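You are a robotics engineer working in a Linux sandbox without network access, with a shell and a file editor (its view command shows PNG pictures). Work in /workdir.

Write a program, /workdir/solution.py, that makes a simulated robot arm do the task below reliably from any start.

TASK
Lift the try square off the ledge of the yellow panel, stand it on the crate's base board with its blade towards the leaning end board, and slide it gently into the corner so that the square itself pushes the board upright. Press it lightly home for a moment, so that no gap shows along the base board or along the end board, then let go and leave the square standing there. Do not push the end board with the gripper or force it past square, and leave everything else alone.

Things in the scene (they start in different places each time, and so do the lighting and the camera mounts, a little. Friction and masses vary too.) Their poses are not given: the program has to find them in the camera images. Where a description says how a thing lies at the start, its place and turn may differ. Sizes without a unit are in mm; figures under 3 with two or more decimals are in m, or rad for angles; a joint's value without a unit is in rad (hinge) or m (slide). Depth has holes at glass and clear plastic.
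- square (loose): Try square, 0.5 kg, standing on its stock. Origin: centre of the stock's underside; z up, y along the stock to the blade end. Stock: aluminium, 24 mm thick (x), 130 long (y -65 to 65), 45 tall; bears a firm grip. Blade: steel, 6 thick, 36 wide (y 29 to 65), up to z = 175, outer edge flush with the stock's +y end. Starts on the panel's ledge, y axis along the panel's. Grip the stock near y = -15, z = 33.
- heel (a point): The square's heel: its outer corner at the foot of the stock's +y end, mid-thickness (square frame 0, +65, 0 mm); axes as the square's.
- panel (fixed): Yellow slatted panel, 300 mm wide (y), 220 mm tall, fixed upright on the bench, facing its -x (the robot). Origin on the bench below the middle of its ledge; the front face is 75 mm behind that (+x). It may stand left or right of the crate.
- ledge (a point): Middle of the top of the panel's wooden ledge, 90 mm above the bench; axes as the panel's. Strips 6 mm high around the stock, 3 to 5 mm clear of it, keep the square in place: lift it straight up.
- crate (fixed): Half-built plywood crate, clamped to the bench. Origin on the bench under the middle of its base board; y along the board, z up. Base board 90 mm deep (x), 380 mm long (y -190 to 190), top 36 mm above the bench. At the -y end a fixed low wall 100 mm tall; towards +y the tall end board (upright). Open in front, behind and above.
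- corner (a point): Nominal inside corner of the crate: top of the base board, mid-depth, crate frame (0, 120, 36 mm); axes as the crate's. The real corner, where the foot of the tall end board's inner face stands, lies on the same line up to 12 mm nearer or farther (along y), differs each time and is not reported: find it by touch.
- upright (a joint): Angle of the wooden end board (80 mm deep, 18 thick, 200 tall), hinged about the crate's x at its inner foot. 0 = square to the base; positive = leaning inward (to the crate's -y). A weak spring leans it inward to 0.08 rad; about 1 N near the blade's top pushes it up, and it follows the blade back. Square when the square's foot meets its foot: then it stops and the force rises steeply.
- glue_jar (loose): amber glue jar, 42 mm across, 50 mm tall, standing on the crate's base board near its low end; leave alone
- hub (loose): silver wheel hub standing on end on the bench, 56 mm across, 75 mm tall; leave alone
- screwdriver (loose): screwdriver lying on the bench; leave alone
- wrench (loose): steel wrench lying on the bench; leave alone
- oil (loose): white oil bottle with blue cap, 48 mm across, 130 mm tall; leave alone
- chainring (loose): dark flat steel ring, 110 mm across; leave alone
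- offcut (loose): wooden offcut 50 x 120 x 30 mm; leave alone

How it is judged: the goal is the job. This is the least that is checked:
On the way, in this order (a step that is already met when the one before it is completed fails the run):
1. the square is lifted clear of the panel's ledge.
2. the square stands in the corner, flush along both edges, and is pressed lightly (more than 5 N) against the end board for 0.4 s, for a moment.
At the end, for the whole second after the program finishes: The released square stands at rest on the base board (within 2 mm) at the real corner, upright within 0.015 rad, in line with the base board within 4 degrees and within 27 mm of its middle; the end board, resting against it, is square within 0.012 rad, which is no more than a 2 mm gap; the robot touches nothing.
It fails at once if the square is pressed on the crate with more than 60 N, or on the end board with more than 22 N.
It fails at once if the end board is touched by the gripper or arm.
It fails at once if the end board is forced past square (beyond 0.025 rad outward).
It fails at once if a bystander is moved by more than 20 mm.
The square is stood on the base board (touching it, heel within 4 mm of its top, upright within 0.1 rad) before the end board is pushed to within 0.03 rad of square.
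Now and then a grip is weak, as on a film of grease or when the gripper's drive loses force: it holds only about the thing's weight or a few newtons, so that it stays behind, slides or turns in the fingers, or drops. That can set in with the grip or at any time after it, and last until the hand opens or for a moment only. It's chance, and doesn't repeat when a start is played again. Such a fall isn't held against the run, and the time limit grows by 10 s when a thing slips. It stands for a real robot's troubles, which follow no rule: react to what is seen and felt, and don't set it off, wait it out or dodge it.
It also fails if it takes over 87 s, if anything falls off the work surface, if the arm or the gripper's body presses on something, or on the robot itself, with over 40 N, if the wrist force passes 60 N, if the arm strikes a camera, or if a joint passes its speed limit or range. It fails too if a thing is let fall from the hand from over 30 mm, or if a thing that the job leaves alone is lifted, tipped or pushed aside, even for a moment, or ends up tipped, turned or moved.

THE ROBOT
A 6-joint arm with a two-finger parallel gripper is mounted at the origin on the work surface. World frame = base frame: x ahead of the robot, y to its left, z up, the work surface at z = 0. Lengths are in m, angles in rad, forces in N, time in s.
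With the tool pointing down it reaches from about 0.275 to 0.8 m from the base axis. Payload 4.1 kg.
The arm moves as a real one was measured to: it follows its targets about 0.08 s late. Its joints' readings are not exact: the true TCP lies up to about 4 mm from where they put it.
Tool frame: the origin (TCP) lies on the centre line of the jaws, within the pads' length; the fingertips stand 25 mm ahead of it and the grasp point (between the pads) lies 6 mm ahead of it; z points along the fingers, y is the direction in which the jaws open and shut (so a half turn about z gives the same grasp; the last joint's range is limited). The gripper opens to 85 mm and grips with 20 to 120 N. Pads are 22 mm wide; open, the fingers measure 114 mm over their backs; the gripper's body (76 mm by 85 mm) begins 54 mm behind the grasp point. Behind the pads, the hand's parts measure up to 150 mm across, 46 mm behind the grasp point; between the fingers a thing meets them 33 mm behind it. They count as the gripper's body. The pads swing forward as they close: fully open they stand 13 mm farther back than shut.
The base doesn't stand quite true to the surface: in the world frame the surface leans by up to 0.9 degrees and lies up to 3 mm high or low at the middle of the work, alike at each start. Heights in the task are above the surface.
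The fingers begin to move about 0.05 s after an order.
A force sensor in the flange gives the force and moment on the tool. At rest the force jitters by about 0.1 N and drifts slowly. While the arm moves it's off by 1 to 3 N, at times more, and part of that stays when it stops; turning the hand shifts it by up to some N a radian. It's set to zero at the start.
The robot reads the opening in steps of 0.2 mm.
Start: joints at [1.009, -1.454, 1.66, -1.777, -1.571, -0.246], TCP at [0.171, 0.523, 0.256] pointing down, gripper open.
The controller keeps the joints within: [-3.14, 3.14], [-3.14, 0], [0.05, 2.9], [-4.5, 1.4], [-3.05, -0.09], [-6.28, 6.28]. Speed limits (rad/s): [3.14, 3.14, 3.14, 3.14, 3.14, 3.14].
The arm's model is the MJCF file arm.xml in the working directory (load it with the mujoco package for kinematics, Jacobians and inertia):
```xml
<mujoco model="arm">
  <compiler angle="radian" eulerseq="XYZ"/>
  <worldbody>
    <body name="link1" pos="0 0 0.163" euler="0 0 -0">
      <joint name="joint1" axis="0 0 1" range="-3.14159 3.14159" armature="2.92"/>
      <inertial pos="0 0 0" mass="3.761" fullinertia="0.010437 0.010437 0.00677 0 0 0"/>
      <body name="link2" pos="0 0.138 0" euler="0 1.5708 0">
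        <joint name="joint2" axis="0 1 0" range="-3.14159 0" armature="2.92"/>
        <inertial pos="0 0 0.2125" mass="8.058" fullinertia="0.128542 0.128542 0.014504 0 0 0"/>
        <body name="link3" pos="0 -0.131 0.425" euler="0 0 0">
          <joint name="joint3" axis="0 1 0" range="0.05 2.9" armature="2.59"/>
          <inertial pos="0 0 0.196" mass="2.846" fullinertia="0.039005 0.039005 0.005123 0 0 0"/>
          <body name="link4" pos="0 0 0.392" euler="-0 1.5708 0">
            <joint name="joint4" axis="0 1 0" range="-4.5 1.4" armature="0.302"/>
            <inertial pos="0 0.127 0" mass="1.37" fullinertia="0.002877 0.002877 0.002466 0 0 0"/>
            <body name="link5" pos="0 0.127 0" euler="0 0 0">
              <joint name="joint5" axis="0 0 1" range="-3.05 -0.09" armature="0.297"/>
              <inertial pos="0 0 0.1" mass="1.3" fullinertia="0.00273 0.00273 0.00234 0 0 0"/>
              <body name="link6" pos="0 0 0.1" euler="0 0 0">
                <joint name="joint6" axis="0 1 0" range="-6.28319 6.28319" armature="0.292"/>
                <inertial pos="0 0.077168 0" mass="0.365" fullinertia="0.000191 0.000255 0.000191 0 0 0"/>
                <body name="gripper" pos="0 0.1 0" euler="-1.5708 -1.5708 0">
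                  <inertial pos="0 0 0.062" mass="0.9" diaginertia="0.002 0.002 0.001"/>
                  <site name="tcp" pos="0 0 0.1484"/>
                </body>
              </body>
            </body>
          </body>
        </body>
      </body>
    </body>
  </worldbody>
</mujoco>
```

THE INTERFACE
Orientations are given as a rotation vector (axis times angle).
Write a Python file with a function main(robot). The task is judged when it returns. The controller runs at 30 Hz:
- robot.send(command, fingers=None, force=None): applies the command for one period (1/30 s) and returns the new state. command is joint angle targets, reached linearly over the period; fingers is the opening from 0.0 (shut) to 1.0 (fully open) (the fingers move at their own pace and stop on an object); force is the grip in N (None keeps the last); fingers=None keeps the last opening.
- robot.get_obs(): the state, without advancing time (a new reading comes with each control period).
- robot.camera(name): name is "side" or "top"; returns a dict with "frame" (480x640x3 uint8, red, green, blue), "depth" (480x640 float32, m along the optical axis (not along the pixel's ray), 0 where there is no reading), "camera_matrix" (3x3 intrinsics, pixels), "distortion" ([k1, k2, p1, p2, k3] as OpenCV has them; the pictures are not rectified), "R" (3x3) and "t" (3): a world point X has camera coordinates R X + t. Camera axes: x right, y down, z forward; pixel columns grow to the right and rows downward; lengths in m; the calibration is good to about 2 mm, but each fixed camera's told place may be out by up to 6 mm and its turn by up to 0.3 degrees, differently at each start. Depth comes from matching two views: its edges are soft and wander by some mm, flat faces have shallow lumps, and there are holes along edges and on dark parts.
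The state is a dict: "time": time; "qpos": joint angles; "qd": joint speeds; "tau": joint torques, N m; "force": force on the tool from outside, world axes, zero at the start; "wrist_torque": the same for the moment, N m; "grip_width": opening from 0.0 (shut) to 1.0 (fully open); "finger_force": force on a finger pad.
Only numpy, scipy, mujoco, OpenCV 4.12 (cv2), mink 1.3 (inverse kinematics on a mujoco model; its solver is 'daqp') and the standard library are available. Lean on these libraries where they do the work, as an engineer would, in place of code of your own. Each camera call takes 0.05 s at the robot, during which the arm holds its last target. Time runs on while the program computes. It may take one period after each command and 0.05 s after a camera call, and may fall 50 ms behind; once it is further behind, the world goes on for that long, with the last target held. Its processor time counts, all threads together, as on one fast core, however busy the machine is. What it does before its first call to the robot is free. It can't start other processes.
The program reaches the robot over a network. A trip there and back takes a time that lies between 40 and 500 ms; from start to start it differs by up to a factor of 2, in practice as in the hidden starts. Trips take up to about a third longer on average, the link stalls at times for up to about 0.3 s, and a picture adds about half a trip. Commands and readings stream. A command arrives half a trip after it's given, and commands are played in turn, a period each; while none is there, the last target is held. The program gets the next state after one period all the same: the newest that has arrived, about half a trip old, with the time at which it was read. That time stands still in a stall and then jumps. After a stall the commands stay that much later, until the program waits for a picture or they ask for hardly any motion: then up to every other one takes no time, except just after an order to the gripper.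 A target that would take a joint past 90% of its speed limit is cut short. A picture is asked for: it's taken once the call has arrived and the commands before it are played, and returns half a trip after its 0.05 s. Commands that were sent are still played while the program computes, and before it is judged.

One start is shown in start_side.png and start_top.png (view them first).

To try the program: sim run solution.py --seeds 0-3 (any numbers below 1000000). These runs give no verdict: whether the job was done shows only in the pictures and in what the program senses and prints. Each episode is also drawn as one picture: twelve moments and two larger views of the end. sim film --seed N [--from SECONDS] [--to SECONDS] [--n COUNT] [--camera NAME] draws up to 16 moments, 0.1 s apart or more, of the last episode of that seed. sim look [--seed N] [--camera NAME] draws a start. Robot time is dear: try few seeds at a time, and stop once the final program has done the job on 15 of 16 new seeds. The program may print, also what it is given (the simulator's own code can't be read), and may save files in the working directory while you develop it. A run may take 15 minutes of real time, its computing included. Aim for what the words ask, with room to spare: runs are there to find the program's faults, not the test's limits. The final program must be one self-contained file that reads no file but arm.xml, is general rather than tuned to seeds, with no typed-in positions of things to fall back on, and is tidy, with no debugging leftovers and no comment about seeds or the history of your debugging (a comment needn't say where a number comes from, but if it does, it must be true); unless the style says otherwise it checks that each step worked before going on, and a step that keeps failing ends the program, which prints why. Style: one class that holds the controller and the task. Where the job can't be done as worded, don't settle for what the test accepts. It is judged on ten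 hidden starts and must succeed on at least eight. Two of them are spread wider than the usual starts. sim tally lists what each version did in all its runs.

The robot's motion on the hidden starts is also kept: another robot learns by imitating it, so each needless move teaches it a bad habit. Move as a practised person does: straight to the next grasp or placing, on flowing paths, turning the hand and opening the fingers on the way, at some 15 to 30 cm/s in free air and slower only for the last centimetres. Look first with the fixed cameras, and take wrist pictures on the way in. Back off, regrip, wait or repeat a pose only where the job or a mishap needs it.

View /workdir/start_side.png

View /workdir/start_top.png

```bash
cd /workdir; ls -la; cat arm.xml | head -5; sim --help; sim run --help; nproc; python -V
```

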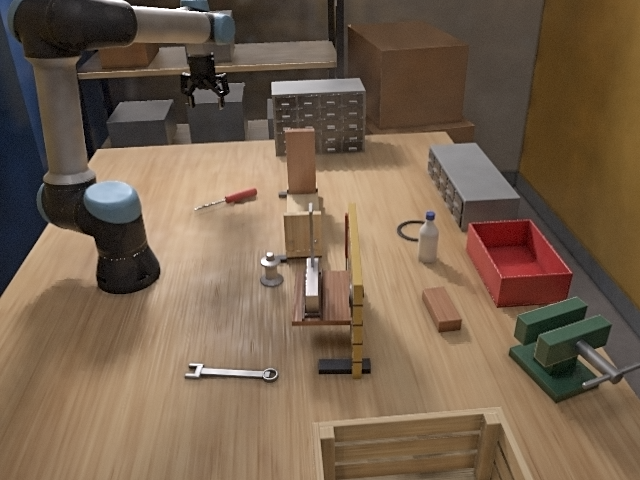

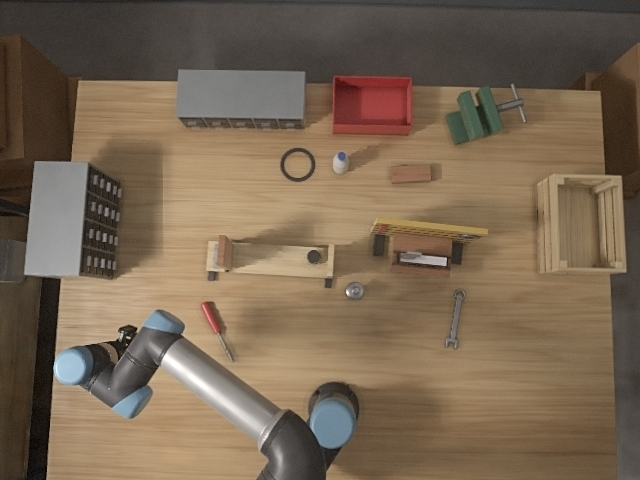

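```text
total 804
drwxr-xr-x  3 agent agent   4096 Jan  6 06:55 .
drwxr-xr-x 23 root  root    4096 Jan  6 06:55 ..
-rw-r--r--  1 agent agent   1908 Jan  1  1970 arm.xml
drwxr-xr-x  2 agent agent   4096 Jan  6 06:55 pics
-rw-r--r--  1 agent agent 415789 Jan  1  1970 start_side.png
-rw-r--r--  1 agent agent 388759 Jan  1  1970 start_top.png
<mujoco model="arm">
  <compiler angle="radian" eulerseq="XYZ"/>
  <worldbody>
    <body name="link1" pos="0 0 0.163" euler="0 0 -0">
      <joint name="joint1" axis="0 0 1" range="-3.14159 3.14159" armature="2.92"/>
usage: sim [-h] {run,look,film,tally} ...

positional arguments:
  {run,look,film,tally}

options:
  -h, --help            show this help message and exit
usage: sim run [-h] [--seeds SEEDS] [--film] program

positional arguments:
  program

options:
  -h, --help     show this help message and exit
  --seeds SEEDS
  --film
4
Python 3.13.15
```

```bash
cd /workdir; mkdir -p data; cat > cap.py <<'E'
import pickle, time, os
def main(robot):
    d={'obs':robot.get_obs()}
    for n in ('top','side','top','side'):
        d.setdefault(n,[]).append(robot.camera(n))
        print(n, robot.get_obs()['time'])
    k=len(os.listdir('data'))
    pickle.dump(d,open('data/c%02d.pkl'%k,'wb'))
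    print(k,d['obs'])
    for n in ('top','side'): print({a:b for a,b in d[n][0].items() if a not in('frame','depth')})
E
time sim run cap.py --seeds 0-5; ls data pics; sim look --help; sim film --help
```

```text
seed 0: ran (1.79 s)
  peaks (forces smoothed over 0.04 s; joint_speed as a share of its limit): {'wrist_N': 0.02, 'joint_speed': 0.0}
  printed:
    top 0.1
    side 0.2333
    top 0.35
    side 0.4667
    0 {'time': 0.0, 'qpos': array([ 1.0089  , -1.4535  ,  1.660008, -1.777296, -1.5708  , -0.246108]), 'qd': array([ 0.00086709, -0.00047514, -0.00150513, -0.0009163 , -0.00068953,
           -0.00012909]), 'tau': array([ 2.23426219e-02, -2.84223228e+01, -2.26231401e+01, -2.51850234e+00,
           -1.36309826e-02,  6.84595420e-03]), 'force': array([0., 0., 0.]), 'wrist_torque': array([-5.93361646e-05, -8.34878792e-04,  5.05026864e-04]), 'finger_force': 0.0, 'grip_width': 1.0001170960187353}
    {'camera_matrix': array([[520.61408226,   0.        , 328.74774634],
           [  0.        , 520.61408226, 239.44497553],
           [  0.        ,   0.        ,   1.        ]]), 'distortion': array([-0.03926429,  0.        ,  0.        ,  0.        ,  0.        ]), 'R': array([[-0.00732563, -0.99992324, -0.00999213],
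           [-0.99098037,  0.00859647, -0.1337311 ],
           [ 0.13380674,  0.00892234, -0.99096728]]), 't': array([9.15862097e-04, 5.13235441e-01, 1.53978377e+00])}
    {'camera_matrix': array([[584.17691961,   0.        , 326.37318392],
           [  0.        , 584.17691961, 227.98258957],
           [  0.        ,   0.        ,   1.        ]]), 'distortion': array([-0.04226023,  0.        ,  0.        ,  0.        ,  0.        ]), 'R': array([[ 0.99477085, -0.10184355,  0.00767178],
           [-0.04286765, -0.48453229, -0.8737224 ],
           [ 0.09270021,  0.8688247 , -0.48636438]]), 't': array([-0.50666333,  0.09272253,  1.40507472])}
seed 1: ran (1.77 s)
  peaks (forces smoothed over 0.04 s; joint_speed as a share of its limit): {'wrist_N': 0.02, 'joint_speed': 0.0}
  printed:
    top 0.1
    side 0.2167
    top 0.3333
    side 0.45
    1 {'time': 0.0, 'qpos': array([ 1.0089  , -1.4535  ,  1.659996, -1.777296, -1.5708  , -0.246096]), 'qd': array([-0.00034323,  0.00037805, -0.00124699, -0.00026072,  0.0026784 ,
            0.00139805]), 'tau': array([ 2.60769820e-02, -2.84449044e+01, -2.26146170e+01, -2.51594494e+00,
            5.39848528e-03,  1.59941151e-02]), 'force': array([0., 0., 0.]), 'wrist_torque': array([0.00967672, 0.00645077, 0.00364629]), 'finger_force': 0.0, 'grip_width': 1.0001170960187353}
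    {'camera_matrix': array([[520.61408226,   0.        , 328.74774634],
           [  0.        , 520.61408226, 239.44497553],
           [  0.        ,   0.        ,   1.        ]]), 'distortion': array([-0.03926429,  0.        ,  0.        ,  0.        ,  0.        ]), 'R': array([[-0.01999774, -0.99967822, -0.01560581],
           [-0.98990758,  0.02198777, -0.13999831],
           [ 0.14029639,  0.01264866, -0.99002875]]), 't': array([0.02402431, 0.50852779, 1.55966651])}
    {'camera_matrix': array([[584.17691961,   0.        , 326.37318392],
           [  0.        , 584.17691961, 227.98258957],
           [  0.        ,   0.        ,   1.        ]]), 'distortion': array([-0.04226023,  0.        ,  0.        ,  0.        ,  0.        ]), 'R': array([[ 0.99251147, -0.11960605, -0.02480659],
           [-0.08082214, -0.49074458, -0.86754685],
           [ 0.09159015,  0.86305513, -0.49673644]]), 't': array([-0.50016435,  0.11425135,  1.4014305 ])}
seed 2: ran (1.88 s)
  peaks (forces smoothed over 0.04 s; joint_speed as a share of its limit): {'wrist_N': 0.02, 'joint_speed': 0.0}
  printed:
    top 0.2083
    side 0.3333
    top 0.45
    side 0.5583
    3 {'time': 0.0, 'qpos': array([ 1.0089  , -1.4535  ,  1.659996, -1.777296, -1.5708  , -0.246096]), 'qd': array([-0.00056149, -0.0007147 ,  0.00136057,  0.0004436 ,  0.00183034,
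           -0.00141603]), 'tau': array([ 2.24044855e-02, -2.84600841e+01, -2.26238131e+01, -2.51884563e+00,
           -1.20684080e-02, -1.24469353e-02]), 'force': array([0., 0., 0.]), 'wrist_torque': array([-0.00014855,  0.00140582,  0.00106012]), 'finger_force': 0.0, 'grip_width': 1.0001170960187353}
    {'camera_matrix': array([[520.61408226,   0.        , 328.74774634],
           [  0.        , 520.61408226, 239.44497553],
           [  0.        ,   0.        ,   1.        ]]), 'distortion': array([-0.03926429,  0.        ,  0.        ,  0.        ,  0.        ]), 'R': array([[ 0.01450207, -0.99984838,  0.00963849],
           [-0.99032328, -0.01569316, -0.13788957],
           [ 0.13801992, -0.00754554, -0.99040071]]), 't': array([-0.00992313,  0.51731871,  1.56477608])}
    {'camera_matrix': array([[584.17691961,   0.        , 326.37318392],
           [  0.        , 584.17691961, 227.98258957],
           [  0.        ,   0.        ,   1.        ]]), 'distortion': array([-0.04226023,  0.        ,  0.        ,  0.        ,  0.        ]), 'R': array([[ 0.99357004, -0.11260292,  0.0117968 ],
           [-0.0476676 , -0.51054612, -0.85852807],
           [ 0.10269558,  0.85244545, -0.51263084]]), 't': array([-0.5168473 ,  0.09107726,  1.40521982])}
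seed 3: ran (1.82 s)
  peaks (forces smoothed over 0.04 s; joint_speed as a share of its limit): {'wrist_N': 0.02, 'joint_speed': 0.0}
  printed:
    top 0.1
    side 0.2333
    top 0.3667
    side 0.4917
    2 {'time': 0.0, 'qpos': array([ 1.0089  , -1.4535  ,  1.659996, -1.777296, -1.5708  , -0.246096]), 'qd': array([-0.00084972,  0.000944  ,  0.00043912,  0.000792  ,  0.00042408,
           -0.00100502]), 'tau': array([ 7.99137523e-03, -2.84855874e+01, -2.26276927e+01, -2.49952576e+00,
           -3.94216814e-03, -2.51185770e-03]), 'force': array([0., 0., 0.]), 'wrist_torque': array([-0.00761794,  0.00119318,  0.00580735]), 'finger_force': 0.0, 'grip_width': 1.0001170960187353}
    {'camera_matrix': array([[520.61408226,   0.        , 328.74774634],
           [  0.        , 520.61408226, 239.44497553],
           [  0.        ,   0.        ,   1.        ]]), 'distortion': array([-0.03926429,  0.        ,  0.        ,  0.        ,  0.        ]), 'R': array([[ 0.02329301, -0.99961532, -0.01505465],
           [-0.99314914, -0.02141226, -0.11487518],
           [ 0.11450863,  0.0176273 , -0.99326585]]), 't': array([0.01040707, 0.49356769, 1.57567441])}
    {'camera_matrix': array([[584.17691961,   0.        , 326.37318392],
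           [  0.        , 584.17691961, 227.98258957],
           [  0.        ,   0.        ,   1.        ]]), 'distortion': array([-0.04226023,  0.        ,  0.        ,  0.        ,  0.        ]), 'R': array([[ 0.99387567, -0.11012744,  0.00911562],
           [-0.04625524, -0.48951938, -0.87076474],
           [ 0.10035736,  0.86501025, -0.49161537]]), 't': array([-0.49465618,  0.09715637,  1.38342437])}
seed 4: ran (1.86 s)
  peaks (forces smoothed over 0.04 s; joint_speed as a share of its limit): {'wrist_N': 0.02, 'joint_speed': 0.0}
  printed:
    top 0.1083
    side 0.25
    top 0.3917
    side 0.5333
    5 {'time': 0.0, 'qpos': array([ 1.0089  , -1.4535  ,  1.659996, -1.777296, -1.5708  , -0.246096]), 'qd': array([-1.99407997e-04,  4.83969289e-04, -2.50245854e-04, -9.69118468e-04,
           -3.79781409e-05,  2.87238318e-04]), 'tau': array([ 1.94012670e-02, -2.84734454e+01, -2.26277698e+01, -2.51201658e+00,
           -2.74690508e-02, -9.46584424e-03]), 'force': array([0., 0., 0.]), 'wrist_torque': array([ 0.00135136, -0.0025275 ,  0.01182746]), 'finger_force': 0.0, 'grip_width': 1.0001170960187353}
    {'camera_matrix': array([[520.61408226,   0.        , 328.74774634],
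           [  0.        , 520.61408226, 239.44497553],
           [  0.        ,   0.        ,   1.        ]]), 'distortion': array([-0.03926429,  0.        ,  0.        ,  0.        ,  0.        ]), 'R': array([[ 0.01195219, -0.9997095 , -0.02093   ],
           [-0.98980038, -0.00885691, -0.14218566],
           [ 0.14195898,  0.02241595, -0.9896187 ]]), 't': array([0.0104387 , 0.51320717, 1.56195492])}
    {'camera_matrix': array([[584.17691961,   0.        , 326.37318392],
           [  0.        , 584.17691961, 227.98258957],
           [  0.        ,   0.        ,   1.        ]]), 'distortion': array([-0.04226023,  0.        ,  0.        ,  0.        ,  0.        ]), 'R': array([[ 9.97573664e-01, -6.96128959e-02,  9.10876789e-04],
           [-3.37166377e-02, -4.94533803e-01, -8.68504177e-01],
           [ 6.09095502e-02,  8.66366183e-01, -4.95681010e-01]]), 't': array([-0.47905204,  0.09203761,  1.44596362])}
seed 5: ran (1.93 s)
  peaks (forces smoothed over 0.04 s; joint_speed as a share of its limit): {'wrist_N': 0.02, 'joint_speed': 0.0}
  printed:
    top 0.1
    side 0.375
    top 0.4917
    side 0.6167
    4 {'time': 0.0, 'qpos': array([ 1.0089  , -1.4535  ,  1.659996, -1.777308, -1.5708  , -0.246096]), 'qd': array([ 0.00046746,  0.00191666, -0.0006057 , -0.00175001,  0.00130925,
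           -0.00015661]), 'tau': array([ 2.11046373e-02, -2.85050073e+01, -2.26450183e+01, -2.50407943e+00,
           -3.20909847e-02,  7.97496810e-03]), 'force': array([0., 0., 0.]), 'wrist_torque': array([-0.01138264, -0.0040034 , -0.0009711 ]), 'finger_force': 0.0, 'grip_width': 1.0001170960187353}
    {'camera_matrix': array([[520.61408226,   0.        , 328.74774634],
           [  0.        , 520.61408226, 239.44497553],
           [  0.        ,   0.        ,   1.        ]]), 'distortion': array([-0.03926429,  0.        ,  0.        ,  0.        ,  0.        ]), 'R': array([[-0.01613472, -0.9998691 ,  0.00120357],
           [-0.99131277,  0.01583948, -0.13056835],
           [ 0.1305322 , -0.0032998 , -0.99143858]]), 't': array([0.00787278, 0.50218404, 1.55463029])}
    {'camera_matrix': array([[584.17691961,   0.        , 326.37318392],
           [  0.        , 584.17691961, 227.98258957],
           [  0.        ,   0.        ,   1.        ]]), 'distortion': array([-0.04226023,  0.        ,  0.        ,  0.        ,  0.        ]), 'R': array([[ 0.99209203, -0.12344595, -0.02268268],
           [-0.07958961, -0.47900379, -0.87419727],
           [ 0.09705102,  0.86908945, -0.48504086]]), 't': array([-0.48977722,  0.13499067,  1.40473046])}
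6 run
data:
c00.pkl
c01.pkl
c02.pkl
c03.pkl
c04.pkl
c05.pkl

pics:
usage: sim look [-h] [--seed SEED] [--camera CAMERA]

options:
  -h, --help       show this help message and exit
  --seed SEED
  --camera CAMERA
usage: sim film [-h] [--seed SEED] [--from START] [--to STOP] [--n N]
                [--camera CAMERA]

options:
  -h, --help       show this help message and exit
  --seed SEED
  --from START
  --to STOP
  --n N
  --camera CAMERA

real	0m8.864s
user	0m0.020s
sys	0m0.008s
```

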